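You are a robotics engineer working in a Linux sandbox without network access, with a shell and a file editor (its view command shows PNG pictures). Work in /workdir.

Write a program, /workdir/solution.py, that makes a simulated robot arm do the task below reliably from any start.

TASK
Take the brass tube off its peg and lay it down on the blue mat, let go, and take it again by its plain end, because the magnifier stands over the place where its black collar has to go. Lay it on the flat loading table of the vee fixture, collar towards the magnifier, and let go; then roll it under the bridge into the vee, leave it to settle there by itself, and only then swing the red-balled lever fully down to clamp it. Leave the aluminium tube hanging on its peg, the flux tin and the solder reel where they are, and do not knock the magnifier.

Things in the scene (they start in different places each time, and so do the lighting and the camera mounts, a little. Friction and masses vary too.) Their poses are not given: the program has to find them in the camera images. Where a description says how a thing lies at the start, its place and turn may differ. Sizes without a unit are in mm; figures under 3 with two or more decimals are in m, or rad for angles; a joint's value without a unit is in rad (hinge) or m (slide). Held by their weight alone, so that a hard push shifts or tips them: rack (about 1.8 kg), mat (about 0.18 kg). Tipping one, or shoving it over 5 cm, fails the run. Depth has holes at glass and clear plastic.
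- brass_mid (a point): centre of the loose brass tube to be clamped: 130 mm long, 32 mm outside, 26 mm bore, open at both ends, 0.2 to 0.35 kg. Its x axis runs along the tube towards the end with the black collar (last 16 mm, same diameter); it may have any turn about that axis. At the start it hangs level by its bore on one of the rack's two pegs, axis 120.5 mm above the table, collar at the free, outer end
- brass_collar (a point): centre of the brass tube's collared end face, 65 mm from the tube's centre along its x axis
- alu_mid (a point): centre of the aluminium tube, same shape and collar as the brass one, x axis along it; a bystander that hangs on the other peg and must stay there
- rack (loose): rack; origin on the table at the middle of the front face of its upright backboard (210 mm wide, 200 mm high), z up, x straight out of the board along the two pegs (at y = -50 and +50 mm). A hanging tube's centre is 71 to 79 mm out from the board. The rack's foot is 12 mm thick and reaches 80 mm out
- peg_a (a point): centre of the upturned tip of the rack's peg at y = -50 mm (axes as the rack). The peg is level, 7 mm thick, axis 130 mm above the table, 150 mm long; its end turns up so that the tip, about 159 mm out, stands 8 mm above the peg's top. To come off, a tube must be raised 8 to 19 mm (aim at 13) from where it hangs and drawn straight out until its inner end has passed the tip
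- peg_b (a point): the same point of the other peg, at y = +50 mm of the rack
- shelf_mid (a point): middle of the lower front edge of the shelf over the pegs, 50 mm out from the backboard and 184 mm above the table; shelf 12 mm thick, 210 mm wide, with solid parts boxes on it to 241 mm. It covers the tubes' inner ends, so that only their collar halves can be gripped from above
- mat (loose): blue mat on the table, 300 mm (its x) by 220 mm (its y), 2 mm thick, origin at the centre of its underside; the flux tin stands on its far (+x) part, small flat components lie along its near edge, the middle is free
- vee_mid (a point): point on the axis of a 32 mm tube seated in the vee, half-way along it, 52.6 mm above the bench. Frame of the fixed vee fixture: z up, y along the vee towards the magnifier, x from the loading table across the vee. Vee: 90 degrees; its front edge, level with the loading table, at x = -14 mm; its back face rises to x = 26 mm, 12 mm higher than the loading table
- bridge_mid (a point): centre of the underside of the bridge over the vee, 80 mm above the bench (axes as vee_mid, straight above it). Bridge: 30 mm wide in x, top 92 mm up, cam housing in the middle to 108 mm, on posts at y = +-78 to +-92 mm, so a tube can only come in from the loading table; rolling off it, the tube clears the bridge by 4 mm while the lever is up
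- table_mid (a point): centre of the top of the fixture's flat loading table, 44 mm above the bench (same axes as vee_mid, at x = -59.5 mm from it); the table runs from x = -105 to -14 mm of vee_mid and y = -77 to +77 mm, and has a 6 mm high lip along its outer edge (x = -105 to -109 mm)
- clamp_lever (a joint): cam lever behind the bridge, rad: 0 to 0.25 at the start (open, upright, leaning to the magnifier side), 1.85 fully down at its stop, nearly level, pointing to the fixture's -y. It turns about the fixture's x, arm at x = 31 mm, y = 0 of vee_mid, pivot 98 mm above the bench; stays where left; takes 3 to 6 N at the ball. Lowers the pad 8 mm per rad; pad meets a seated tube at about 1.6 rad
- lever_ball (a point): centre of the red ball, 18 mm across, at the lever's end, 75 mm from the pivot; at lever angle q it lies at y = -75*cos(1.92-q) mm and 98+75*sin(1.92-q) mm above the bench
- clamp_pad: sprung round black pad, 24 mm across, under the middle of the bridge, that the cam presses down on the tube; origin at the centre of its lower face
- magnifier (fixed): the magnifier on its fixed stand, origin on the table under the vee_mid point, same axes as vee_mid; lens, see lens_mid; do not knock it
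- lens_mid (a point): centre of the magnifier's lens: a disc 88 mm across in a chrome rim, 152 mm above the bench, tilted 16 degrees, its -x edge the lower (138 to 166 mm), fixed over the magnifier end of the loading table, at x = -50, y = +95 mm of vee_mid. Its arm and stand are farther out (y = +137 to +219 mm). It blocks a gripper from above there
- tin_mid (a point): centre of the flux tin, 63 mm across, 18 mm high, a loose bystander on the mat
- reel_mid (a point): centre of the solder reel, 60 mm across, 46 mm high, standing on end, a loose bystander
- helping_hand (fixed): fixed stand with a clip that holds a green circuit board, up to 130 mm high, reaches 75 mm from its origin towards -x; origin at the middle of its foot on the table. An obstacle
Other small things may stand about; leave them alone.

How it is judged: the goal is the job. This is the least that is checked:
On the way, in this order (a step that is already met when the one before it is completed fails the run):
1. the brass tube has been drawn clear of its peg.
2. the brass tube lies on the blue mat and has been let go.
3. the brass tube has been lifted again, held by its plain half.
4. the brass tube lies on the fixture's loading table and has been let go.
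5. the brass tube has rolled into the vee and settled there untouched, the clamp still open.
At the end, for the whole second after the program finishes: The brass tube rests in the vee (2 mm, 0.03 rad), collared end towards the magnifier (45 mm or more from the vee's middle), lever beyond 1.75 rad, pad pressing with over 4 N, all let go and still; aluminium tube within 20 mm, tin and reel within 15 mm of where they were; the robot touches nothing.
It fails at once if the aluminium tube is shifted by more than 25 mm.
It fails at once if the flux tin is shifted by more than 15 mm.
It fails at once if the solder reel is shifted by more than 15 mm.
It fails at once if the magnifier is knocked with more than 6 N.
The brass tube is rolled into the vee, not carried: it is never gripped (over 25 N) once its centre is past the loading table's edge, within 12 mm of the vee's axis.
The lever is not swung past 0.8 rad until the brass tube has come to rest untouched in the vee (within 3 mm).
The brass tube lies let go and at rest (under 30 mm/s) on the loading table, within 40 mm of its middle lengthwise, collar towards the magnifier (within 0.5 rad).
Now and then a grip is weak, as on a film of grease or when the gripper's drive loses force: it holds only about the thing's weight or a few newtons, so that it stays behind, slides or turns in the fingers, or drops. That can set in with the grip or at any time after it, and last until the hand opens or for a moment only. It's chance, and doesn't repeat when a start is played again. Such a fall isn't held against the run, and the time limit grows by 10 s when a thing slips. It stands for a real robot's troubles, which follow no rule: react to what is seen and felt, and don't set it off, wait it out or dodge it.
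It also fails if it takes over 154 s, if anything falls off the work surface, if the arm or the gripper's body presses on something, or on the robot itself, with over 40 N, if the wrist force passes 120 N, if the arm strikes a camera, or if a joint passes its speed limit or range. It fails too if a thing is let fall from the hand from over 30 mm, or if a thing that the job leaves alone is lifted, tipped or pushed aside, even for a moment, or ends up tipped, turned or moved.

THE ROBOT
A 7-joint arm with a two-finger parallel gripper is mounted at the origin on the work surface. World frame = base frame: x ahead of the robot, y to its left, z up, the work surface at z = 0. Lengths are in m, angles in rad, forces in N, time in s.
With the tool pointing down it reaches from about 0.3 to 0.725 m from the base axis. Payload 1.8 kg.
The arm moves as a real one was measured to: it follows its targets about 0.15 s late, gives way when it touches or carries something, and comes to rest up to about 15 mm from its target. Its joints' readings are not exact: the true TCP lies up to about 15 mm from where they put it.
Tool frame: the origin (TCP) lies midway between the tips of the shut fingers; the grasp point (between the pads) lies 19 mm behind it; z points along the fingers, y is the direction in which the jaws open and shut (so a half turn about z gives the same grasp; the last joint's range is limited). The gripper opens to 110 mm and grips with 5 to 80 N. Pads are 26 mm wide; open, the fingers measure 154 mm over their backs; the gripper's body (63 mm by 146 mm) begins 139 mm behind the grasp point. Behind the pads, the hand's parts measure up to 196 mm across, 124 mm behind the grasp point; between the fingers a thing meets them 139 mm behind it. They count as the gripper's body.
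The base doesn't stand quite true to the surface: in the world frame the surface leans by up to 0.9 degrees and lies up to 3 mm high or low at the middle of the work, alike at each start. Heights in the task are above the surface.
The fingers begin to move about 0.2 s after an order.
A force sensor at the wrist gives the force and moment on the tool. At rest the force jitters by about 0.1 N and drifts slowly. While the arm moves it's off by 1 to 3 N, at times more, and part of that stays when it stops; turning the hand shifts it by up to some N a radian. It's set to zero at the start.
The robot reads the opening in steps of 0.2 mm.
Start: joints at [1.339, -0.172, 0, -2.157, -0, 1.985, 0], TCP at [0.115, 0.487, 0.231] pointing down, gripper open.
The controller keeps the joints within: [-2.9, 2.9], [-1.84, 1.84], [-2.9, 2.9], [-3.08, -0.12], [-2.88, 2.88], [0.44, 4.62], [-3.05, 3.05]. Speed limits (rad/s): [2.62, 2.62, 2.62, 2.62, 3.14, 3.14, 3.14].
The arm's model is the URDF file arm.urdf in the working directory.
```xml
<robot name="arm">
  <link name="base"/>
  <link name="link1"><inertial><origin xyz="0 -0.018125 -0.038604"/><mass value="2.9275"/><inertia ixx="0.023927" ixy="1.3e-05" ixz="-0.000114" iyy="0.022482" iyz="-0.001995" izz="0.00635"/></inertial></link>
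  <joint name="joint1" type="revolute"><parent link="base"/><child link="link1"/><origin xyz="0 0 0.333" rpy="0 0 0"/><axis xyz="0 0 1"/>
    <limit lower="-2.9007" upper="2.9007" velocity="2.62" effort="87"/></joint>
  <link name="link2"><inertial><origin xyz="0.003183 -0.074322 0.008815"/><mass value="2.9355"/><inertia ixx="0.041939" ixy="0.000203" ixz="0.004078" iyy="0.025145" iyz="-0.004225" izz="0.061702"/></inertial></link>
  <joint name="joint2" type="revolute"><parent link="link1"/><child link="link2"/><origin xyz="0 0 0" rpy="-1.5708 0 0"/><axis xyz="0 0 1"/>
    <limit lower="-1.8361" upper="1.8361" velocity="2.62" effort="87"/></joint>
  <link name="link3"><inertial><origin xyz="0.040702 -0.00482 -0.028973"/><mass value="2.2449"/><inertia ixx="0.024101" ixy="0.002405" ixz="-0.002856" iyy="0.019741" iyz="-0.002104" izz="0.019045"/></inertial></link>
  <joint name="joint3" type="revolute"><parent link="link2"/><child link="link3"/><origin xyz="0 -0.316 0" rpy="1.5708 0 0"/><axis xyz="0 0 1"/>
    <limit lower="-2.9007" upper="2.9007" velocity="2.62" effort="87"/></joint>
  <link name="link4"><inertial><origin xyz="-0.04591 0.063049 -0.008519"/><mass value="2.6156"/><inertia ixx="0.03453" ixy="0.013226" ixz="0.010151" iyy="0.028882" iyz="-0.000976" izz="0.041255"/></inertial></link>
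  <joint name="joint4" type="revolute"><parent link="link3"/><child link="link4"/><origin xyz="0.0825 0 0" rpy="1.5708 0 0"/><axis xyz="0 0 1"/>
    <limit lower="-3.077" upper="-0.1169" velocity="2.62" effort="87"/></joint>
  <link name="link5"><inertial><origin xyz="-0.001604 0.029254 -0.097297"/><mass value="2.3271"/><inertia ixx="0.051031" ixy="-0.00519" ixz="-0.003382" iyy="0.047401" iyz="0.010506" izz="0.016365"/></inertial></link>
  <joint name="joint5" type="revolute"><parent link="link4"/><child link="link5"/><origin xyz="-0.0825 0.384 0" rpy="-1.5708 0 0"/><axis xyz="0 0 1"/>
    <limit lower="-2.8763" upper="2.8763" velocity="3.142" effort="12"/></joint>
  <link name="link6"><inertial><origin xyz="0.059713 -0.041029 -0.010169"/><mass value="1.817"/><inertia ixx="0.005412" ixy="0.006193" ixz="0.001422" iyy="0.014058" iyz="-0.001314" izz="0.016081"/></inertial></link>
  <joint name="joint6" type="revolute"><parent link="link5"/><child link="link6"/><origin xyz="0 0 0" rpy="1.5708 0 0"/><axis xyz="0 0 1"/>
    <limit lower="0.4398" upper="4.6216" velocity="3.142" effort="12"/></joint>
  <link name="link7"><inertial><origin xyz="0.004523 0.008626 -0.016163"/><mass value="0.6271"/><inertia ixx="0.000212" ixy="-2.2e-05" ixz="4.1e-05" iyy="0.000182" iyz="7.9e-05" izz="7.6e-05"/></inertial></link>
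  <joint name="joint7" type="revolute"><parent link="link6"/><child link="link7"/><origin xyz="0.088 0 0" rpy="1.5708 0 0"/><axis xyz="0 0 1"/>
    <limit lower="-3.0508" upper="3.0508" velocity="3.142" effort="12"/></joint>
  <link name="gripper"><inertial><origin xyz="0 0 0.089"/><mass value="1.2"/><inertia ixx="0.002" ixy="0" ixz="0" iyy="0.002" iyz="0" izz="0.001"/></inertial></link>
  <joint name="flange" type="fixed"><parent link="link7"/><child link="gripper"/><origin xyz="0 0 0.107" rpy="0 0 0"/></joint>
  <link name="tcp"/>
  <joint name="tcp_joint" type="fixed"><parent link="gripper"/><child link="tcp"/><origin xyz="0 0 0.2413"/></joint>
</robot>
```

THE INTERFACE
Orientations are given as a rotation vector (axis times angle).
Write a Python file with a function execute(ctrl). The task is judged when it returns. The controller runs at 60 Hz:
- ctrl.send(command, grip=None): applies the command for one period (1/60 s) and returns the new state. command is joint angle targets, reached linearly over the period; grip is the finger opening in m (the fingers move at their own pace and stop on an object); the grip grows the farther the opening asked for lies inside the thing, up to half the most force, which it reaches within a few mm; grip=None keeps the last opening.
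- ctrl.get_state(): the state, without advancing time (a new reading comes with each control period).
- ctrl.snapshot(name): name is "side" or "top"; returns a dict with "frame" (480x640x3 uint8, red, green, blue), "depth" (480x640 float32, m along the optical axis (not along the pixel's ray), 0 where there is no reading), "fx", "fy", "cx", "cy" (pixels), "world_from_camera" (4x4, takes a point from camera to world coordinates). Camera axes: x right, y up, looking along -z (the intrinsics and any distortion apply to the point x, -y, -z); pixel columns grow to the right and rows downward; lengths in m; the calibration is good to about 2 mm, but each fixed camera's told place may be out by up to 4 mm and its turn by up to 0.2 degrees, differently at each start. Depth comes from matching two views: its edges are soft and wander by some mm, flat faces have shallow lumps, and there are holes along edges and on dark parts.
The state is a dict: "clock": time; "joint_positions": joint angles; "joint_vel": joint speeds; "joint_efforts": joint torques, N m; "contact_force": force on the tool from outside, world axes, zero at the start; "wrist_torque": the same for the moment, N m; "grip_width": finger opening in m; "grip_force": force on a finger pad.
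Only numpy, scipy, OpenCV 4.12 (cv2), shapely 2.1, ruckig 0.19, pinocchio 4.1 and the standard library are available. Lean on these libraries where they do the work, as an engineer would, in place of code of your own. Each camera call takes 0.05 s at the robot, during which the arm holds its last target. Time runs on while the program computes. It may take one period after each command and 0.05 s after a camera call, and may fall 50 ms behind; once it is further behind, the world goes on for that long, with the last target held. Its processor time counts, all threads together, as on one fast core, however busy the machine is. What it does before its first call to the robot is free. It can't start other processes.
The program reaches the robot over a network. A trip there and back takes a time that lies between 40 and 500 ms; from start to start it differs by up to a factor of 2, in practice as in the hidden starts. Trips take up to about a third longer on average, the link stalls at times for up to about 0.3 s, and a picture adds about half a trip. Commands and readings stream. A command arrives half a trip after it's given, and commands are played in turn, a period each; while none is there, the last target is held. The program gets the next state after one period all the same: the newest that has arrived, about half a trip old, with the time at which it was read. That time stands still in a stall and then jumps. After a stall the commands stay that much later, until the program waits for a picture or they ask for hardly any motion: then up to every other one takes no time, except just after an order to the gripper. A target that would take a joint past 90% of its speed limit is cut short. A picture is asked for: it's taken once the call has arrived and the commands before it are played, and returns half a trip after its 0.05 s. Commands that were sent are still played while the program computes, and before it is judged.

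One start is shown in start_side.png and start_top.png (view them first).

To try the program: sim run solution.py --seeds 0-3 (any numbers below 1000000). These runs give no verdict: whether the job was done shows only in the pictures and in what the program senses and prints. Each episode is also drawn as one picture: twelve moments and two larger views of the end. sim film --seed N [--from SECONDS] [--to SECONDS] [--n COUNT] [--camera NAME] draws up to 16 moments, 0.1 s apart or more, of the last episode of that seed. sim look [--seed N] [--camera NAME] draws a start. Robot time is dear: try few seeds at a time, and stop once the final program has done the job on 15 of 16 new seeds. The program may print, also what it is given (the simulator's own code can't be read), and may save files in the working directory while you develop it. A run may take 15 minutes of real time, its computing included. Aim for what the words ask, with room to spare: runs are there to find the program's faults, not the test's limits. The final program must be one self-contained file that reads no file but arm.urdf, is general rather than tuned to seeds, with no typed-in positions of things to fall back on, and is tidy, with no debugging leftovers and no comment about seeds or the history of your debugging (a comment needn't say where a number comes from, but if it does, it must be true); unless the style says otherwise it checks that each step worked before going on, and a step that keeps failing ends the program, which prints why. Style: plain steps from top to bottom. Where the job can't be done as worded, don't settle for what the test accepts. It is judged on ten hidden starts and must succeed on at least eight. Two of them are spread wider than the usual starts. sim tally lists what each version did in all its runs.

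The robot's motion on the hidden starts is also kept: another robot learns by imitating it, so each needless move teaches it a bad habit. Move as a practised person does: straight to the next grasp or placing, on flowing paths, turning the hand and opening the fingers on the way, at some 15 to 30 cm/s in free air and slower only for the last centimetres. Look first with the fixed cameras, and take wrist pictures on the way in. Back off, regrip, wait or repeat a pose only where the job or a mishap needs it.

View /workdir/start_side.png

View /workdir/start_top.png

```bash
cd /workdir; ls -la; sim --help; cat arm.urdf | head -5; nproc; python -V; pip list 2>/dev/null
```

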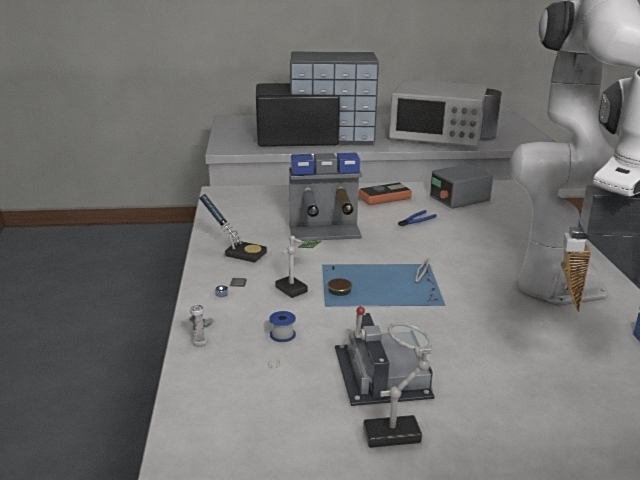

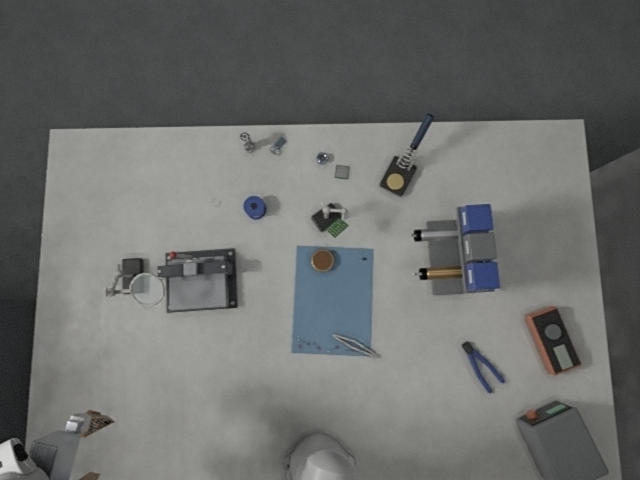

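```text
total 744
drwxr-xr-x  3 agent agent   4096 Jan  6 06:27 .
drwxr-xr-x 23 root  root    4096 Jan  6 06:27 ..
-rw-r--r--  1 agent agent   3548 Jan  1  1970 arm.urdf
drwxr-xr-x  2 agent agent   4096 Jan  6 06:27 pics
-rw-r--r--  1 agent agent 391878 Jan  1  1970 start_side.png
-rw-r--r--  1 agent agent 350125 Jan  1  1970 start_top.png
usage: sim [-h] {run,look,film,tally} ...

positional arguments:
  {run,look,film,tally}

options:
  -h, --help            show this help message and exit
<robot name="arm">
  <link name="base"/>
  <link name="link1"><inertial><origin xyz="0 -0.018125 -0.038604"/><mass value="2.9275"/><inertia ixx="0.023927" ixy="1.3e-05" ixz="-0.000114" iyy="0.022482" iyz="-0.001995" izz="0.00635"/></inertial></link>
  <joint name="joint1" type="revolute"><parent link="base"/><child link="link1"/><origin xyz="0 0 0.333" rpy="0 0 0"/><axis xyz="0 0 1"/>
    <limit lower="-2.9007" upper="2.9007" velocity="2.62" effort="87"/></joint>
4
Python 3.13.15
```

```bash
cd /workdir; for c in run look film tally; do sim $c --help; done; ls pics; python -c "import numpy,scipy,cv2,pinocchio,ruckig;print('ok')"; python -c "import matplotlib"; sim tally
```

```text
usage: sim run [-h] [--seeds SEEDS] [--film] program

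positional arguments:
  program

options:
  -h, --help     show this help message and exit
  --seeds SEEDS
  --film
usage: sim look [-h] [--seed SEED] [--camera CAMERA]

options:
  -h, --help       show this help message and exit
  --seed SEED
  --camera CAMERA
usage: sim film [-h] [--seed SEED] [--from START] [--to STOP] [--n N]
                [--camera CAMERA]

options:
  -h, --help       show this help message and exit
  --seed SEED
  --from START
  --to STOP
  --n N
  --camera CAMERA
usage: sim tally [-h] [program]

positional arguments:
  program

options:
  -h, --help  show this help message and exit
ok
no runs yet
Traceback (most recent call last):
  File "<string>", line 1, in <module>
    import matplotlib
ModuleNotFoundError: No module named 'matplotlib'
```

```bash
cd /workdir; mkdir -p data dev; cat > dev/grab.py <<'E'
import pickle, time, os
import numpy as np
def execute(ctrl):
    s0=ctrl.get_state()
    out={'state':s0}
    for n in ('top','side'):
        out[n]=[ctrl.snapshot(n) for _ in range(2)]
        print(n, ctrl.get_state()['clock'])
    name='data/g_%d.pkl'%(time.time_ns()//1000%10**10)
    pickle.dump(out,open(name,'wb'))
    print(name, s0)
E
time sim run dev/grab.py --seeds 0-7; ls data pics
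```

```text
seed 0: ran (3.76 s)
  peaks (forces smoothed over 0.04 s; joint_speed as a share of its limit): {'wrist_N': 0.05, 'joint_speed': 0.0}
  printed:
    top 1.0083
    side 2.2333
    data/g_6901146539.pkl {'clock': 0.0, 'joint_positions': array([ 1.33899351e+00, -1.67656516e-01,  1.27950998e-05, -2.15609689e+00,
           -4.40852402e-08,  1.98538378e+00,  1.24932523e-05]), 'joint_vel': array([-1.58189166e-03, -4.22273272e-04, -1.19353150e-03,  8.45289892e-05,
            7.66381478e-04,  2.30823082e-03,  5.83608241e-04]), 'joint_efforts': array([  0.16414982, -27.91967731,   0.0434871 ,  25.5739731 ,
             0.75148771,   2.70559598,  -0.05027449]), 'contact_force': array([0., 0., 0.]), 'wrist_torque': array([-0.00293435, -0.00189805, -0.00441373]), 'grip_force': 0.0, 'grip_width': 0.11046600000000001}
seed 1: ran (3.54 s)
  peaks (forces smoothed over 0.04 s; joint_speed as a share of its limit): {'wrist_N': 0.05, 'joint_speed': 0.0}
  printed:
    top 0.9583
    side 2.0917
    data/g_6901084299.pkl {'clock': 0.0, 'joint_positions': array([ 1.33900155e+00, -1.67649147e-01,  1.58238435e-06, -2.15610489e+00,
            2.22716073e-06,  1.98540504e+00, -3.39870817e-06]), 'joint_vel': array([-0.00136898,  0.00011844,  0.00158426,  0.00134408,  0.00094914,
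            0.00120308,  0.00100073]), 'joint_efforts': array([  0.16556231, -27.909167  ,   0.04853979,  25.58648446,
             0.76085016,   2.70963268,  -0.05043906]), 'contact_force': array([0., 0., 0.]), 'wrist_torque': array([ 0.00435552, -0.00996522,  0.00294831]), 'grip_force': 0.0, 'grip_width': 0.11046600000000001}
seed 2: ran (4.63 s)
  peaks (forces smoothed over 0.04 s; joint_speed as a share of its limit): {'wrist_N': 0.05, 'joint_speed': 0.0}
  printed:
    top 1.3667
    side 3.0
    data/g_6901733439.pkl {'clock': 0.0, 'joint_positions': array([ 1.33901237e+00, -1.67648872e-01,  6.75348899e-06, -2.15609764e+00,
           -6.52033882e-06,  1.98541149e+00,  1.95957635e-06]), 'joint_vel': array([ 0.00078167,  0.00069935,  0.0008848 , -0.00097691,  0.00076941,
            0.00046018,  0.00055067]), 'joint_efforts': array([  0.16396021, -27.91881428,   0.03283129,  25.57385846,
             0.75436712,   2.7063093 ,  -0.06164306]), 'contact_force': array([0., 0., 0.]), 'wrist_torque': array([ 0.00109692,  0.00572271, -0.0031168 ]), 'grip_force': 0.0, 'grip_width': 0.11046600000000001}
seed 3: ran (4.79 s)
  peaks (forces smoothed over 0.04 s; joint_speed as a share of its limit): {'wrist_N': 0.05, 'joint_speed': 0.0}
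  printed:
    top 1.5417
    side 3.25
    data/g_6901615340.pkl {'clock': 0.0, 'joint_positions': array([ 1.33900457e+00, -1.67650319e-01, -1.27697346e-06, -2.15609855e+00,
            1.30483610e-05,  1.98540081e+00,  4.49486709e-06]), 'joint_vel': array([ 2.16802174e-05,  9.86695895e-04, -2.75055791e-04, -6.37917763e-04,
            6.40257626e-05, -7.87963533e-04,  3.60804321e-04]), 'joint_efforts': array([  0.17463092, -27.91432601,   0.03831861,  25.56425988,
             0.75409387,   2.71240975,  -0.04824551]), 'contact_force': array([0., 0., 0.]), 'wrist_torque': array([-0.00289879, -0.00402983, -0.00616232]), 'grip_force': 0.0, 'grip_width': 0.11046600000000001}
seed 4: ran (4.84 s)
  peaks (forces smoothed over 0.04 s; joint_speed as a share of its limit): {'wrist_N': 0.05, 'joint_speed': 0.0}
  printed:
    top 1.4583
    side 3.2417
    data/g_6908558603.pkl {'clock': 0.0, 'joint_positions': array([ 1.33900344e+00, -1.67648809e-01,  4.48308537e-06, -2.15609210e+00,
            3.90433426e-06,  1.98540026e+00, -1.29527316e-05]), 'joint_vel': array([-0.00054689, -0.00046584, -0.00065615,  0.00042791,  0.00062243,
           -0.00019373,  0.00035703]), 'joint_efforts': array([  0.16773202, -27.92732033,   0.0344778 ,  25.57578593,
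             0.7493126 ,   2.72014592,  -0.06418919]), 'contact_force': array([0., 0., 0.]), 'wrist_torque': array([ 0.01144599, -0.00822099,  0.01229169]), 'grip_force': 0.0, 'grip_width': 0.11046600000000001}
seed 5: ran (4.75 s)
  peaks (forces smoothed over 0.04 s; joint_speed as a share of its limit): {'wrist_N': 0.05, 'joint_speed': 0.0}
  printed:
    top 1.4667
    side 3.15
    data/g_6908463558.pkl {'clock': 0.0, 'joint_positions': array([ 1.33900518e+00, -1.67657334e-01,  2.39247045e-06, -2.15611081e+00,
            5.43169034e-06,  1.98539016e+00, -1.53879163e-05]), 'joint_vel': array([-8.40059762e-04, -1.10989253e-03,  4.55013708e-04,  6.18323154e-05,
            7.05794021e-04, -1.73838205e-03, -4.87116533e-04]), 'joint_efforts': array([  0.17211584, -27.9298731 ,   0.04411067,  25.55942205,
             0.74741599,   2.70369908,  -0.04598539]), 'contact_force': array([0., 0., 0.]), 'wrist_torque': array([-0.00096732,  0.0025892 ,  0.00415052]), 'grip_force': 0.0, 'grip_width': 0.11046600000000001}
seed 6: ran (4.63 s)
  peaks (forces smoothed over 0.04 s; joint_speed as a share of its limit): {'wrist_N': 0.05, 'joint_speed': 0.0}
  printed:
    top 1.425
    side 3.0583
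    data/g_6909253232.pkl {'clock': 0.0, 'joint_positions': array([ 1.33899279e+00, -1.67658655e-01,  2.10206463e-06, -2.15610200e+00,
           -9.19233150e-06,  1.98541011e+00, -1.47678214e-06]), 'joint_vel': array([-2.99506034e-05, -5.79813879e-04, -4.52346305e-04,  5.35600348e-04,
            3.60360783e-04, -2.82685105e-04,  4.94910827e-04]), 'joint_efforts': array([  0.17664528, -27.90971164,   0.04393564,  25.57585856,
             0.74277174,   2.71169675,  -0.05777715]), 'contact_force': array([0., 0., 0.]), 'wrist_torque': array([0.00503559, 0.00183251, 0.00233554]), 'grip_force': 0.0, 'grip_width': 0.11046600000000001}
seed 7: ran (4.22 s)
  peaks (forces smoothed over 0.04 s; joint_speed as a share of its limit): {'wrist_N': 0.05, 'joint_speed': 0.0}
  printed:
    top 1.275
    side 2.7
    data/g_6908899792.pkl {'clock': 0.0, 'joint_positions': array([ 1.33899573e+00, -1.67648534e-01,  3.88950593e-07, -2.15611390e+00,
            3.96914865e-06,  1.98539276e+00, -1.89940402e-06]), 'joint_vel': array([-6.00245061e-05,  3.08515990e-04,  1.20708181e-03, -7.49890954e-04,
            6.00546549e-04,  6.67521143e-04, -1.88193518e-04]), 'joint_efforts': array([ 1.85715947e-01, -2.79261022e+01,  2.64553618e-02,  2.55855847e+01,
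            7.48539819e-01,  2.69429632e+00, -4.95020059e-02]), 'contact_force': array([0., 0., 0.]), 'wrist_torque': array([-0.00614682,  0.00411643,  0.01115167]), 'grip_force': 0.0, 'grip_width': 0.11046600000000001}
8 run
data:
g_6901084299.pkl
g_6901146539.pkl
g_6901615340.pkl
g_6901733439.pkl
g_6908463558.pkl
g_6908558603.pkl
g_6908899792.pkl
g_6909253232.pkl

pics:

real	0m15.243s
user	0m0.034s
sys	0m0.005s
```

```bash
cd /workdir/data; mv g_6901146539.pkl s0.pkl; mv g_6901084299.pkl s1.pkl; mv g_6901733439.pkl s2.pkl; mv g_6901615340.pkl s3.pkl; mv g_6908558603.pkl s4.pkl; mv g_6908463558.pkl s5.pkl; mv g_6909253232.pkl s6.pkl; mv g_6908899792.pkl s7.pkl; cd ..
cat > dev/v.py <<'E'
import pickle,cv2,numpy as np
np.set_printoptions(precision=4,suppress=True)
D=[pickle.load(open(f'data/s{i}.pkl','rb')) for i in range(8)]
for n in('top','side'):
    for d in D[:2]:
        s=d[n][0];print({k:v for k,v in s.items() if k not in('frame','depth')})
    im=np.vstack([np.hstack([D[r*2+c][n][0]['frame'] for c in range(2)]) for r in range(4)])
    cv2.imwrite(f'pics/all_{n}.png',im[...,::-1])
E
python dev/v.py
```

View /workdir/pics/all_top.png

View /workdir/pics/all_side.png

```text
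{'fx': 439.72084561689604, 'fy': 439.72084561689604, 'cx': 317.12458489471317, 'cy': 239.57909008676532, 'world_from_camera': array([[-0.0059,  0.9871, -0.1598,  0.4216],
       [-0.9999, -0.0043,  0.0105, -0.0072],
       [ 0.0097,  0.1599,  0.9871,  1.255 ],
       [ 0.    ,  0.    ,  0.    ,  1.    ]])}
{'fx': 439.72084561689604, 'fy': 439.72084561689604, 'cx': 317.12458489471317, 'cy': 239.57909008676532, 'world_from_camera': array([[-0.02  ,  0.9855, -0.1683,  0.4065],
       [-0.9998, -0.0189,  0.0082,  0.0028],
       [ 0.0049,  0.1684,  0.9857,  1.2775],
       [ 0.    ,  0.    ,  0.    ,  1.    ]])}
{'fx': 654.486539602755, 'fy': 654.486539602755, 'cx': 321.3108666573525, 'cy': 238.5234070931373, 'world_from_camera': array([[-0.9971, -0.0208,  0.0729,  0.7236],
       [ 0.0749, -0.4173,  0.9057,  1.4379],
       [ 0.0116,  0.9085,  0.4177,  0.7986],
       [ 0.    ,  0.    ,  0.    ,  1.    ]])}
{'fx': 654.486539602755, 'fy': 654.486539602755, 'cx': 321.3108666573525, 'cy': 238.5234070931373, 'world_from_camera': array([[-0.9951, -0.0644,  0.0749,  0.723 ],
       [ 0.0951, -0.4196,  0.9027,  1.4526],
       [-0.0267,  0.9054,  0.4236,  0.8127],
       [ 0.    ,  0.    ,  0.    ,  1.    ]])}
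```

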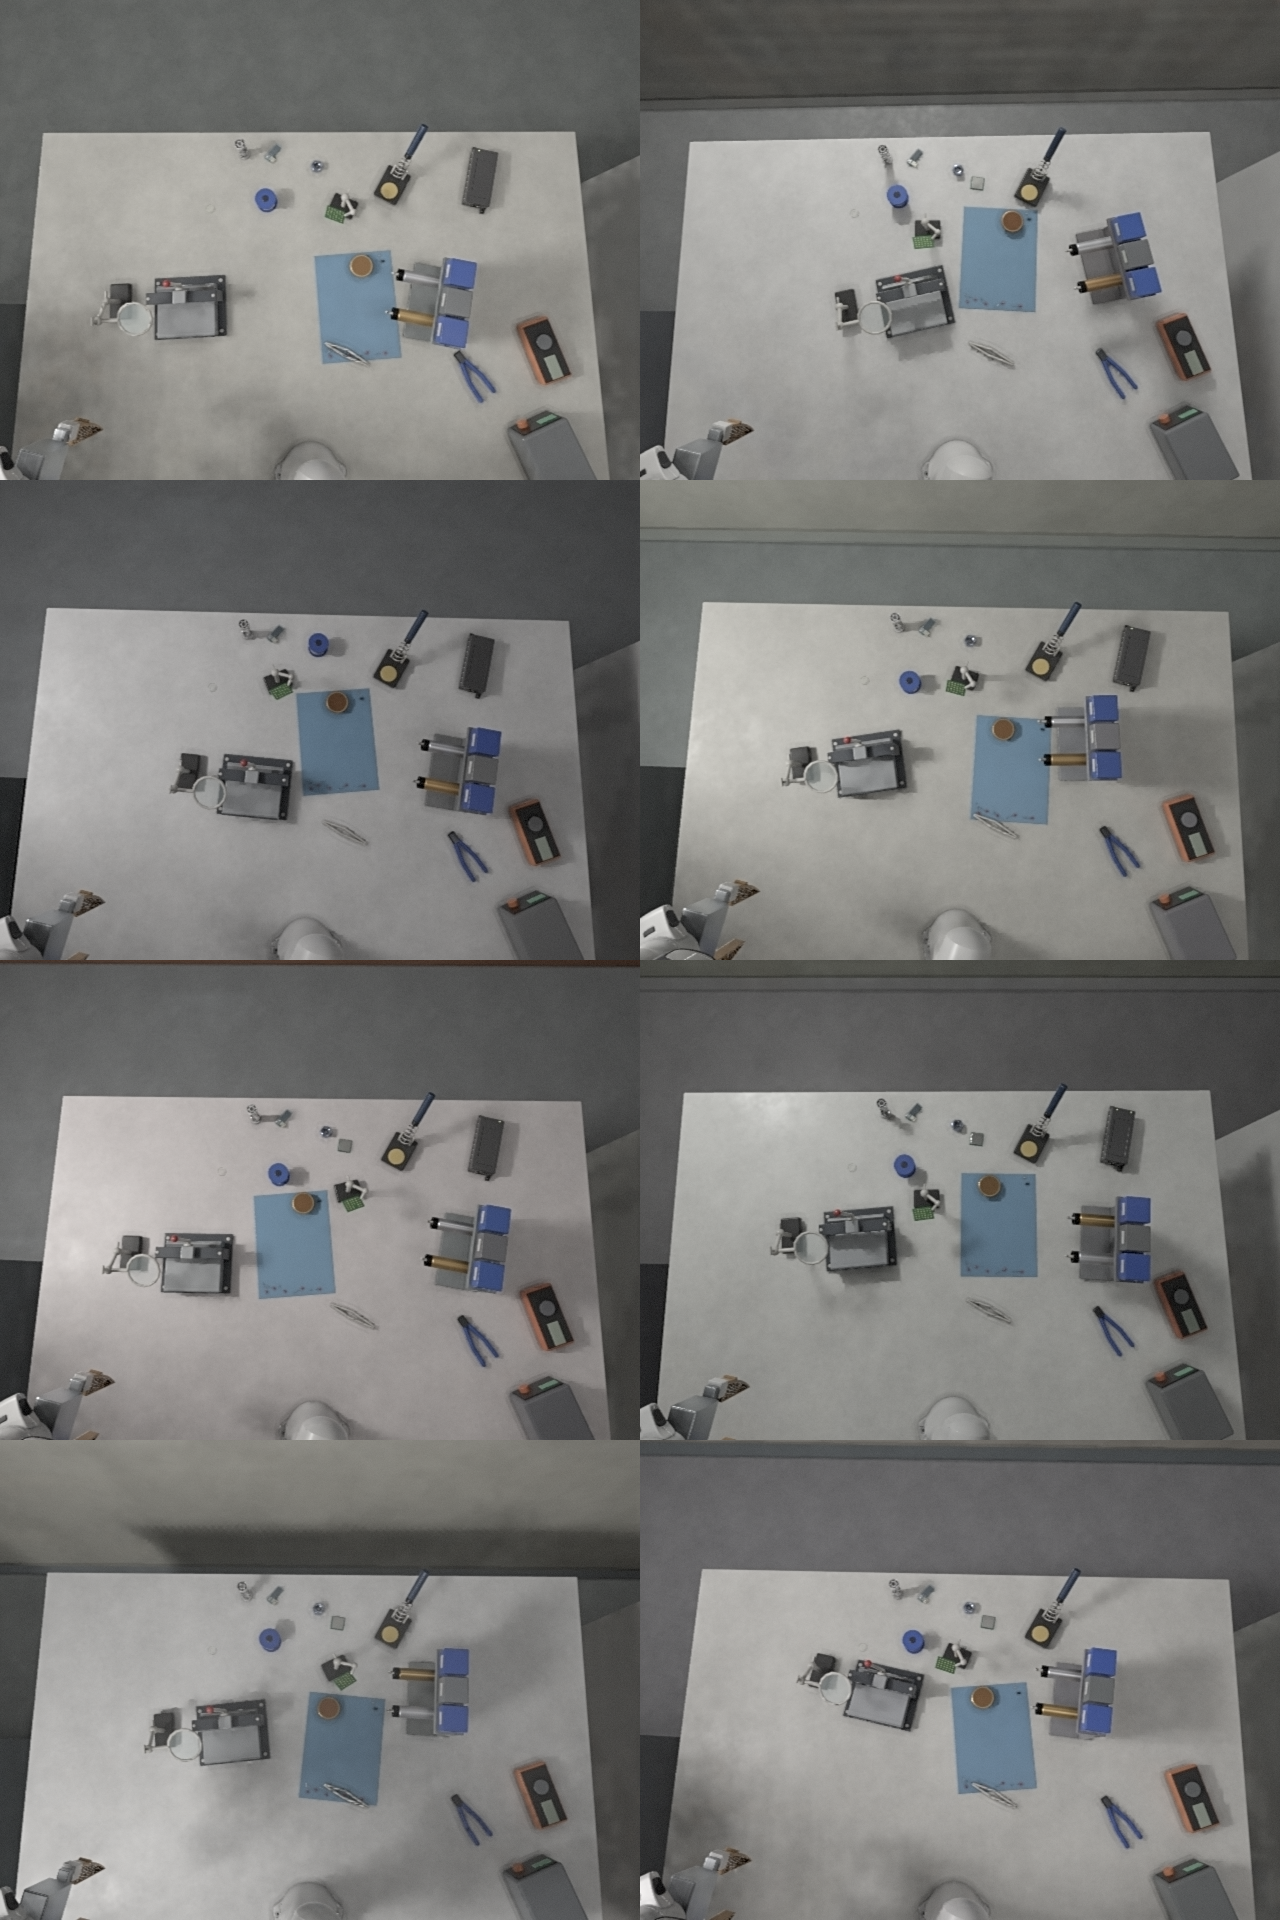

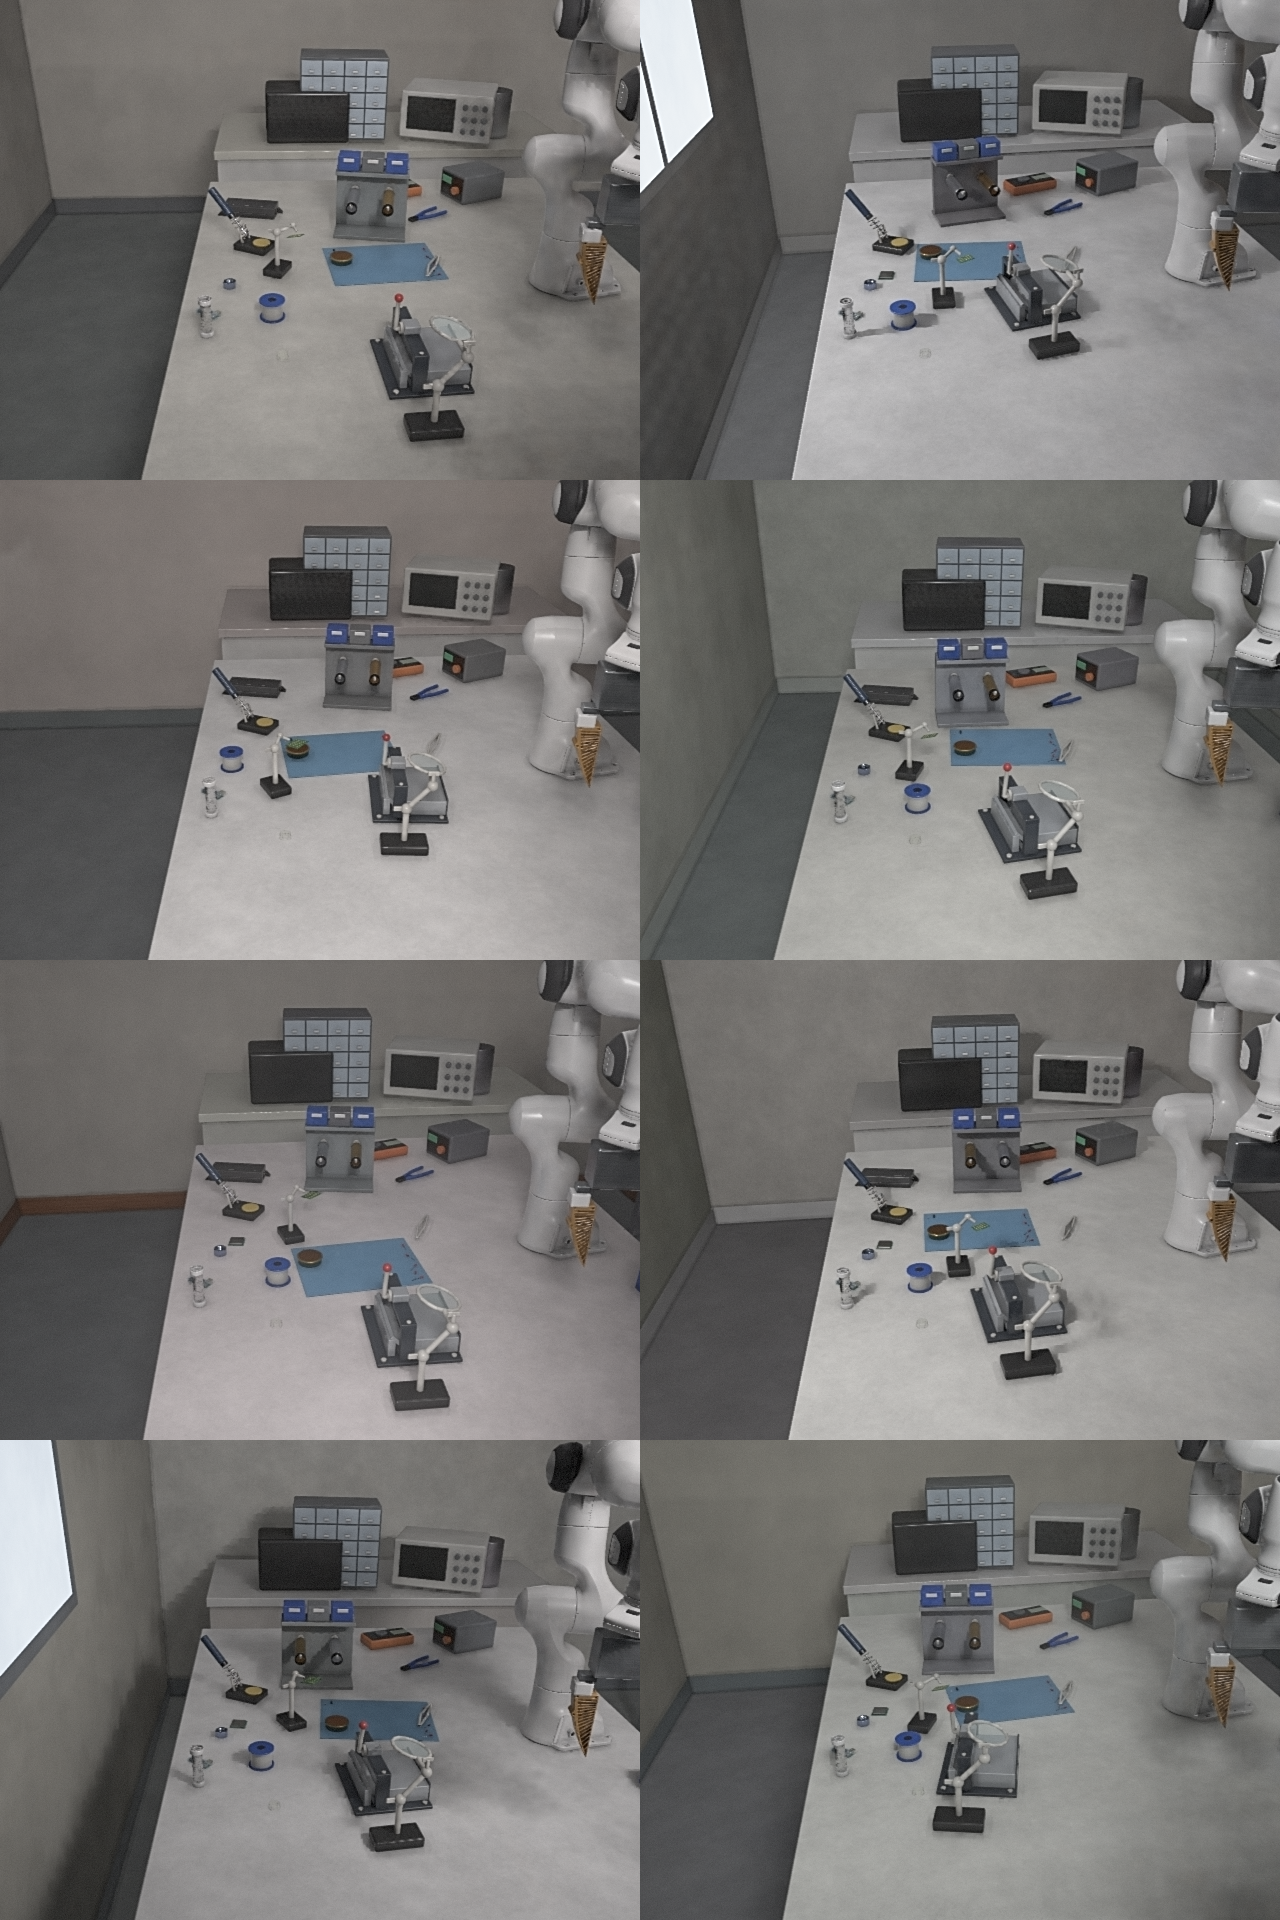

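```bash
cd /workdir; cat > dev/u.py <<'E'
import pickle,cv2,numpy as np
np.set_printoptions(precision=4,suppress=True,linewidth=160)
def load(i): return pickle.load(open(f'data/s{i}.pkl','rb'))
def cloud(s):
    d=s['depth'];v,u=np.mgrid[:480,:640]
    P=np.stack([(u-s['cx'])/s['fx']*d,-(v-s['cy'])/s['fy']*d,-d],-1)
    T=s['world_from_camera'];return P@T[:3,:3].T+T[:3,3]
def hm(z,ok,lo=-0.01,hi=0.25):
    im=cv2.applyColorMap(np.clip((z-lo)/(hi-lo)*255,0,255).astype(np.uint8),cv2.COLORMAP_TURBO);im[~ok]=0;return im
def up(im,k,i=cv2.INTER_CUBIC): return cv2.resize(im,None,fx=k,fy=k,interpolation=i)
E
cat > dev/v.py <<'E'
from u import *
d=load(0)
s=d['top'][0];P=cloud(s);H=hm(P[...,2],s['depth']>0)
a=[np.hstack([up(s['frame'][y:y+110,x:x+160,::-1],5),up(H[y:y+110,x:x+160],5,0)]) for x,y in((85,255),(340,245))]
cv2.imwrite('pics/a.png',np.vstack(a))
s=d['side'][0];P=cloud(s);H=hm(P[...,2],s['depth']>0)
a=[np.hstack([up(s['frame'][y:y+h,x:x+160,::-1],5),up(H[y:y+h,x:x+160],5,0)]) for x,y,h in((340,285,160),(300,145,110))]
cv2.imwrite('pics/b.png',np.vstack(a))
for i in range(8):
  d=load(i)
  for n in('top','side'):
    s=d[n][0];P=cloud(s);m=(s['depth']>0)&(abs(P[...,2])<0.02)&(P[...,0]>0.2)&(P[...,0]<0.85)&(abs(P[...,1])<0.55)
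    Q=P[m]
    for k in range(5):
        A=np.c_[Q[:,0]-.5,Q[:,1],np.ones(len(Q))];c=np.linalg.lstsq(A,Q[:,2],rcond=None)[0];r=Q[:,2]-A@c;Q=Q[abs(r)<2.5*r.std()]
    d2=d[n][1]['depth'];mm=m&(d2>0)
    print(i,n,c,r.std(),(d2-s['depth'])[mm].std())
E
python dev/v.py
```

View /workdir/pics/a.png

View /workdir/pics/b.png

```text
0 top [ 0.0043 -0.0071  0.0018] 0.002788110730973365 0.0038032087
0 side [ 0.0007 -0.0071  0.0009] 0.002822238454205506 0.006375145
1 top [ 0.0045 -0.0041 -0.0072] 0.0029086695895803945 0.003987453
1 side [ 0.0042 -0.0099  0.0006] 0.002744624408940972 0.006214295
2 top [ 0.0079 -0.0079  0.0023] 0.0028892564412679868 0.0038820046
2 side [ 0.0079 -0.009  -0.0019] 0.0028816216593404924 0.0065560164
3 top [ 0.0048 -0.0109  0.0029] 0.00290161776778556 0.0039074933
3 side [ 0.0056 -0.0135  0.0059] 0.002749741634258594 0.006292175
4 top [ 0.0036 -0.0087 -0.0031] 0.002997253431995926 0.0039649177
4 side [ 0.0037 -0.0063 -0.0041] 0.00278907365008633 0.0062418235
5 top [ 0.0052 -0.0076  0.0002] 0.0028308693693625373 0.0038681147
5 side [ 0.0051 -0.0078 -0.0034] 0.002953947449211068 0.006523661
6 top [ 0.0044 -0.0113 -0.003 ] 0.0028840776914325988 0.0038935957
6 side [ 0.0065 -0.0111  0.0035] 0.002593879225454116 0.0059926785
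7 top [ 0.0067 -0.0093  0.    ] 0.0028407168981763793 0.0038412316
7 side [ 0.0056 -0.0098  0.0031] 0.002768797590155248 0.0060248156
```

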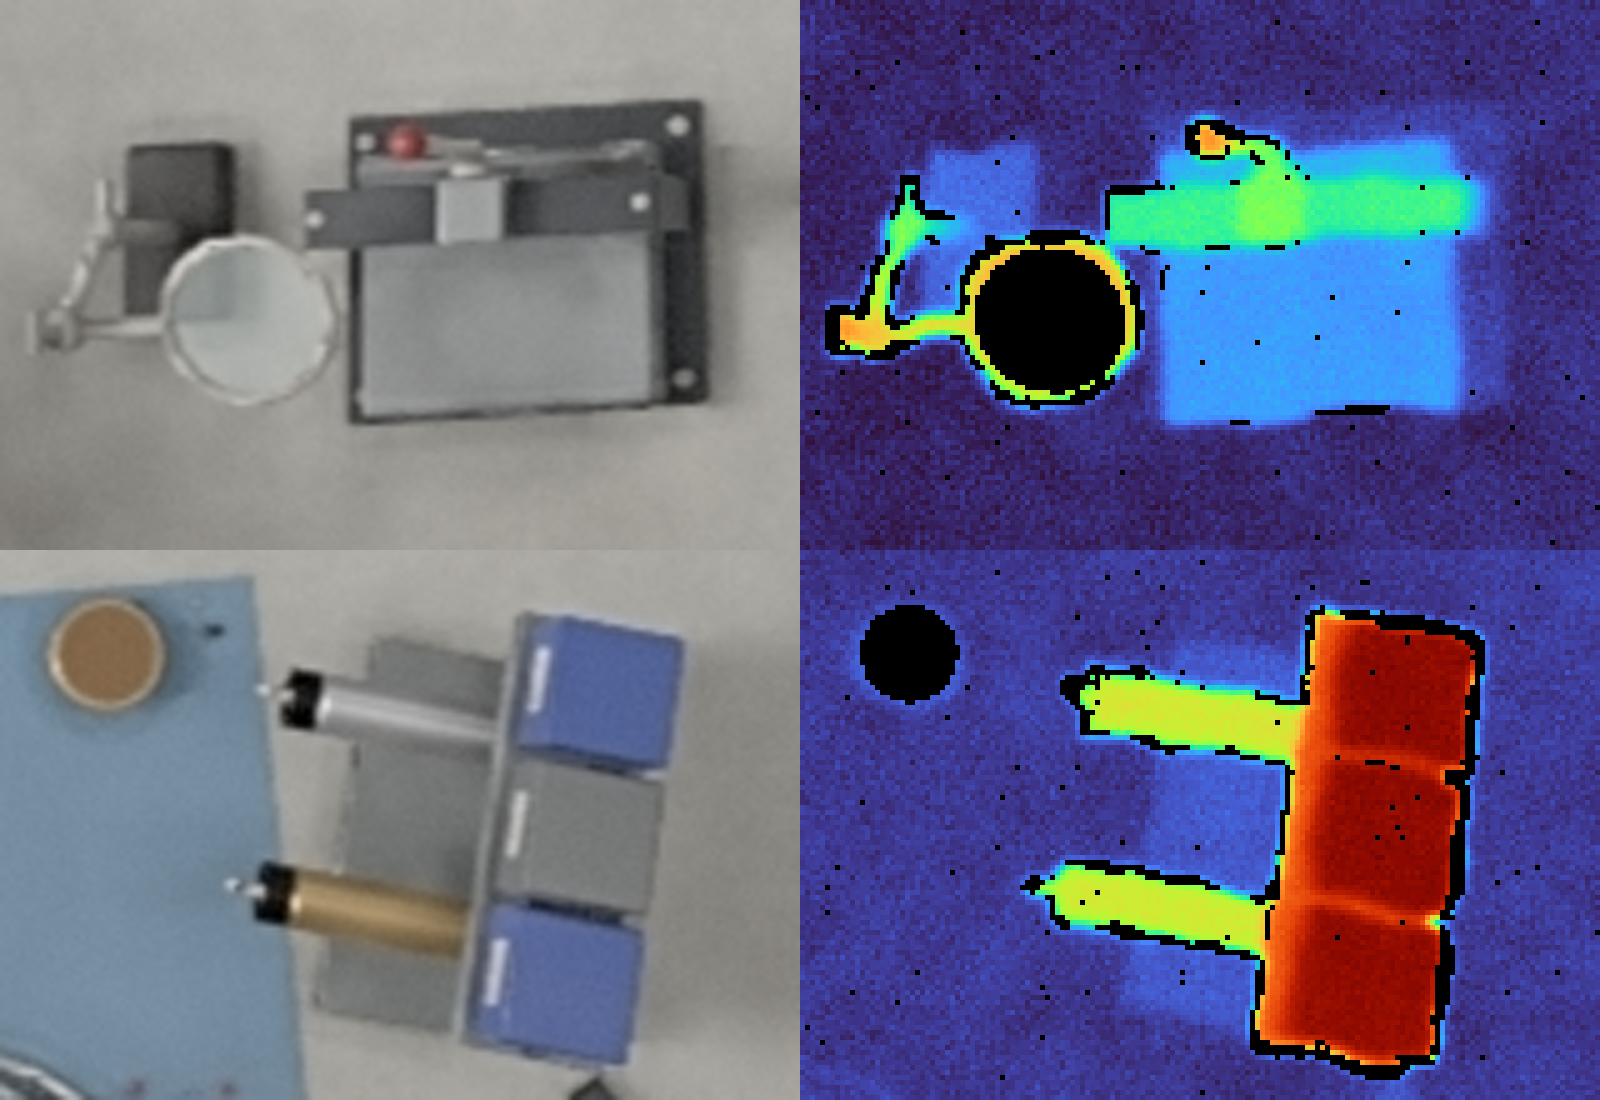

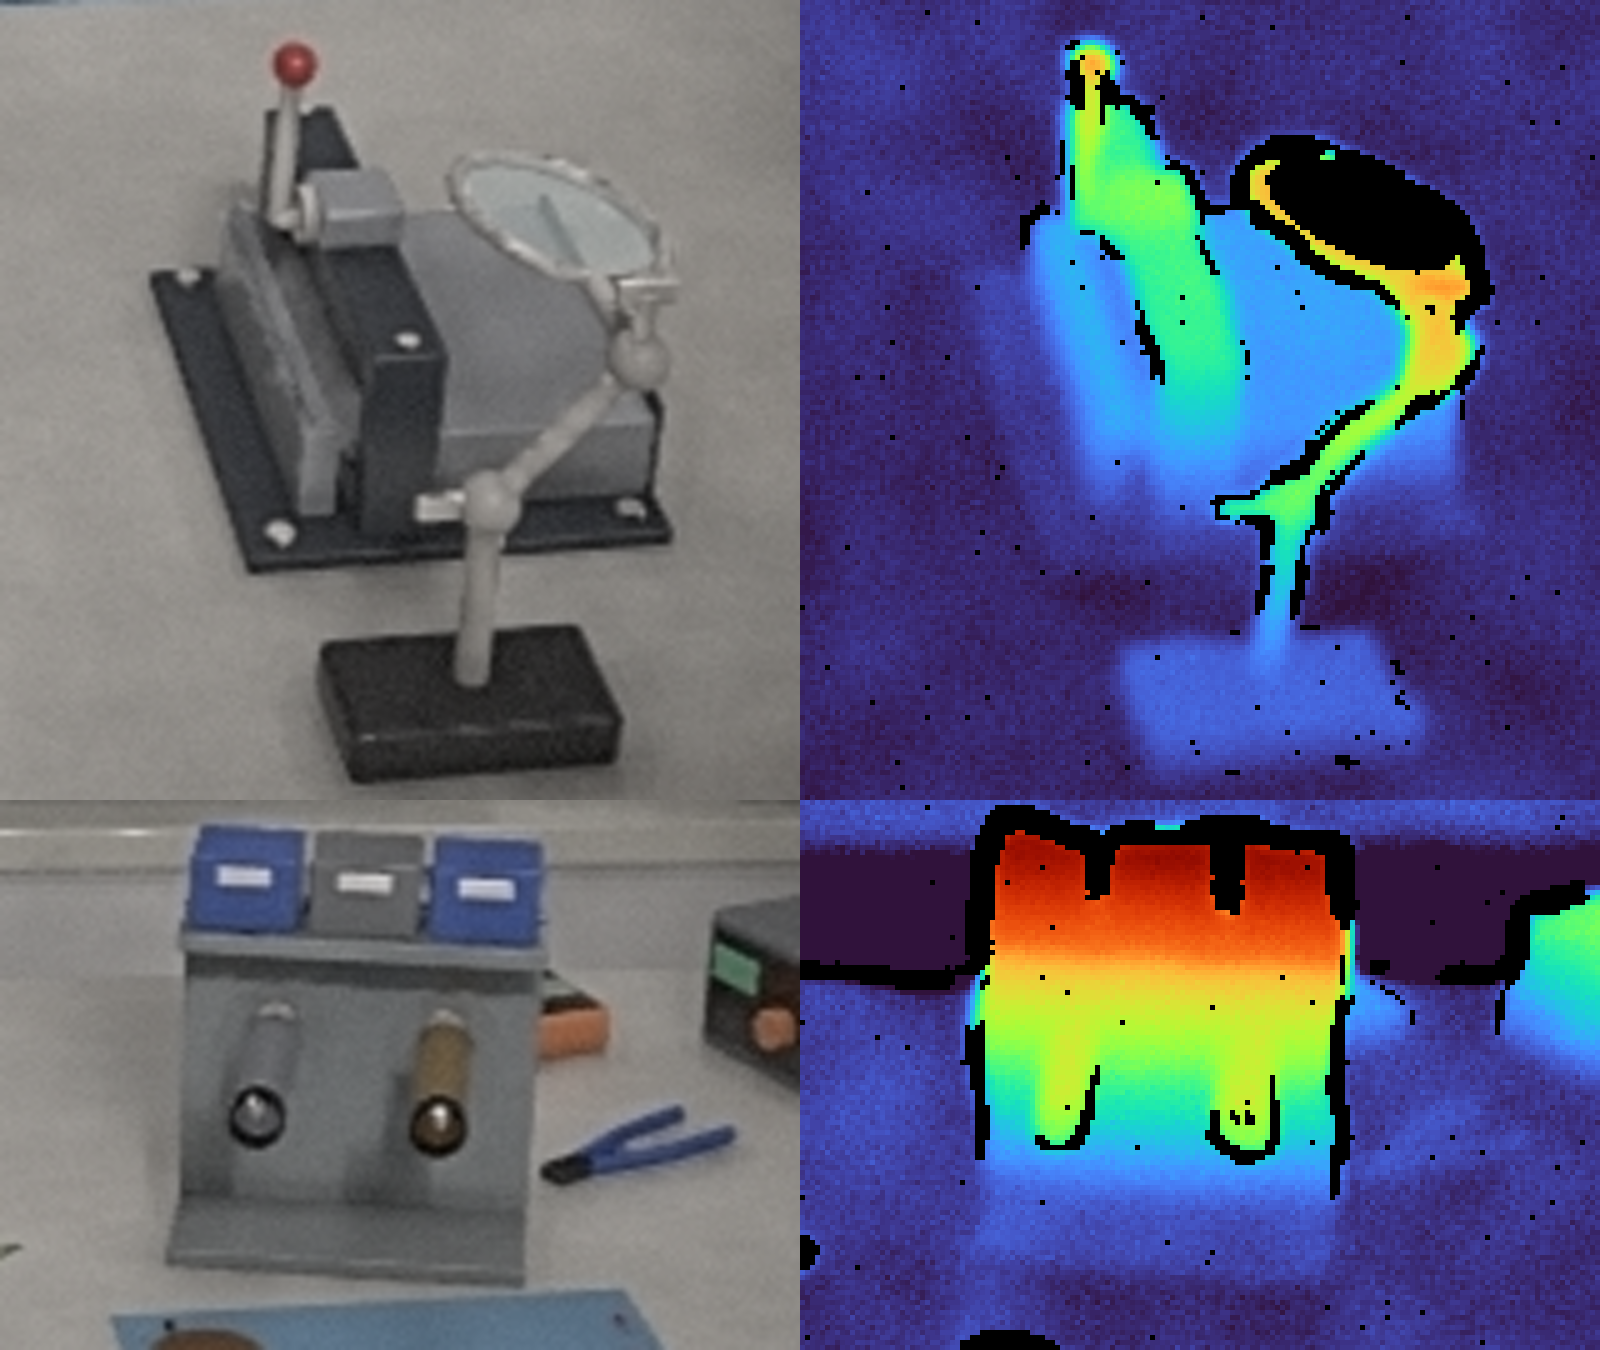

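```bash
cd /workdir; sim look --seed 0 --camera x; sim look --seed 0; cat > dev/kin.py <<'E'
import numpy as np, pinocchio as pin
M=pin.buildModelFromUrdf('arm.urdf');Dt=M.createData();F=M.getFrameId('tcp')
def fk(q):
    pin.framesForwardKinematics(M,Dt,np.asarray(q));T=Dt.oMf[F];return T.translation.copy(),T.rotation.copy()
def jac(q): return pin.computeFrameJacobian(M,Dt,np.asarray(q),F,pin.LOCAL_WORLD_ALIGNED).copy()
def down(a): c,s=np.cos(a),np.sin(a);return np.array([[c,s,0],[s,-c,0],[0,0,-1.]])
def ik(p,R,q,n=20):
    q=q.copy()
    for _ in range(n):
        p0,R0=fk(q);e=np.r_[p-p0,pin.log3(R@R0.T)];J=jac(q);k=[0,1,3,4,5,6]
        q[k]+=np.linalg.solve(J[:,k].T@J[:,k]+1e-6*np.eye(6),J[:,k].T@e)
        if abs(e).max()<1e-6:break
    return q
E
cat dev/kin.py > dev/probe.py; cat >> dev/probe.py <<'E'
import pickle,time
def execute(ctrl):
    log=[];shots=[]
    st=ctrl.get_state();q=np.array([1.339,-0.172,0,-2.157,0,1.985,0])
    def send(q,g):
        s=ctrl.send(q,g);log.append((q.copy(),g,s));return s
    def shot():
        shots.append(dict(top=ctrl.snapshot('top'),side=ctrl.snapshot('side'),state=ctrl.get_state(),q=q.copy()))
    shot()
    p,R=fk(q);a=1.339
    for p1,a1,g in [((.42,.25,.27),1.57,.07),((.48,-.17,.28),1.57,.07),((.48,-.17,.28),0,.07),((.5,.05,.2),1.57,0.0),((.30,.05,.10),1.57,.032)]:
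        p1=np.array(p1);n=int(60*max(np.linalg.norm(p1-p)/.2,abs(a1-a)/1.2,.8))
        for i in range(1,n+1):
            t=i/n;s=t**3*(10-15*t+6*t*t);q=ik(p+(p1-p)*s,down(a+(a1-a)*s),q,3);send(q,g)
        for i in range(60):st=send(q,g)
        p,a=p1,a1;print(p,np.round((fk(st['joint_positions'])[0]-p)*1e3,1),np.round(st['joint_positions']-q,4),np.round(st['contact_force'],1),st['grip_width'])
        shot()
    name='data/p_%d.pkl'%(time.time_ns()//1000%10**10);pickle.dump((log,shots),open(name,'wb'));print(name)
E
sim run dev/probe.py --seeds 0-2
```

```text
picture: /workdir/pics/look_2.png
seed 0: ran (21.69 s, 0.07 s of it while the program computed)
  peaks (forces smoothed over 0.04 s; joint_speed as a share of its limit): {'wrist_N': 2.84, 'joint_speed': 0.68}
  printed:
    [0.42 0.25 0.27] [ 1.7  3.5 -4.2] [ 0.0193 -0.008  -0.0159 -0.0233 -0.      0.0341  0.0197] [-0.2 -0.  -0. ] 0.069939
    [ 0.48 -0.17  0.28] [ 0.9  1.1 -4.3] [ 0.0193 -0.0069 -0.0173 -0.0206  0.      0.0228  0.0179] [-0.4  0.   0.1] 0.069939
    [ 0.48 -0.17  0.28] [ 0.9 -0.1 -3.8] [ 0.0153 -0.0069 -0.0155 -0.0195 -0.      0.0228 -0.0225] [ 1.1 -1.   0. ] 0.069939
    [0.5  0.05 0.2 ] [-5.9 -0.8 -2.2] [-0.0116  0.008   0.0118  0.0083  0.     -0.025   0.0175] [-0.4 -0.1 -0. ] 0.000513
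    [0.3  0.05 0.1 ] [-5.7 -4.  -0.5] [-0.0138  0.011   0.0115  0.0123  0.     -0.0293 -0.0255] [-0.3  0.1 -0.1] 0.031977
    data/p_7014772339.pkl
seed 1: ran (20.68 s, 0.07 s of it while the program computed)
  peaks (forces smoothed over 0.04 s; joint_speed as a share of its limit): {'wrist_N': 2.47, 'joint_speed': 0.67}
  printed:
    [0.42 0.25 0.27] [ 1.7  3.5 -4.1] [ 0.0198 -0.0083 -0.0164 -0.0234  0.      0.0341  0.0197] [ 0.2  0.3 -0.1] 0.069939
    [ 0.48 -0.17  0.28] [ 0.9  1.1 -4.3] [ 0.0196 -0.0071 -0.0176 -0.0207  0.      0.0228  0.0182] [ 0.3  0.2 -0.1] 0.069939
    [ 0.48 -0.17  0.28] [ 0.8 -0.1 -3.8] [ 0.0156 -0.0071 -0.0158 -0.0197  0.      0.0228 -0.0225] [-0.9 -0.   0. ] 0.069939
    [0.5  0.05 0.2 ] [-5.9 -0.9 -2.2] [-0.0127  0.0078  0.0127  0.0084  0.     -0.0252  0.0173] [ 0.3  0.3 -0.1] 0.000513
    [0.3  0.05 0.1 ] [-5.6 -4.1 -0.4] [-0.014   0.0125  0.0116  0.0136  0.     -0.03   -0.0253] [ 0.2  0.3 -0.1] 0.031977
    data/p_7014804868.pkl
seed 2: ran (24.42 s)
  peaks (forces smoothed over 0.04 s; joint_speed as a share of its limit): {'wrist_N': 2.07, 'joint_speed': 0.68}
  printed:
    [0.42 0.25 0.27] [ 1.6  3.7 -4.2] [ 0.0201 -0.0081 -0.0162 -0.0233  0.      0.0342  0.0198] [-0.   0.1  0.1] 0.069939
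    [ 0.48 -0.17  0.28] [ 1.   1.3 -4.3] [ 0.0199 -0.007  -0.0174 -0.0206  0.      0.0228  0.018 ] [ 0.1  0.  -0.1] 0.069939
    [ 0.48 -0.17  0.28] [ 0.9 -0.1 -3.8] [ 0.0155 -0.007  -0.0156 -0.0196  0.      0.0228 -0.0245] [-0.3 -0.2  0.1] 0.069939
    [0.5  0.05 0.2 ] [-6.  -0.9 -2.2] [-0.0123  0.0079  0.0124  0.0083  0.     -0.0251  0.0189] [-0.   0.  -0.2] 0.000513
    [0.3  0.05 0.1 ] [-5.7 -4.1 -0.5] [-0.0143  0.0115  0.0119  0.0126 -0.     -0.0294 -0.0256] [ 0.1 -0.  -0. ] 0.031977
    data/p_7016720593.pkl
seed 0 drawn, picture: /workdir/pics/film_11_0.png
seed 1 drawn, picture: /workdir/pics/film_11_1.png
seed 2 drawn, picture: /workdir/pics/film_11_2.png
3 run
refused: cameras: side, top
```

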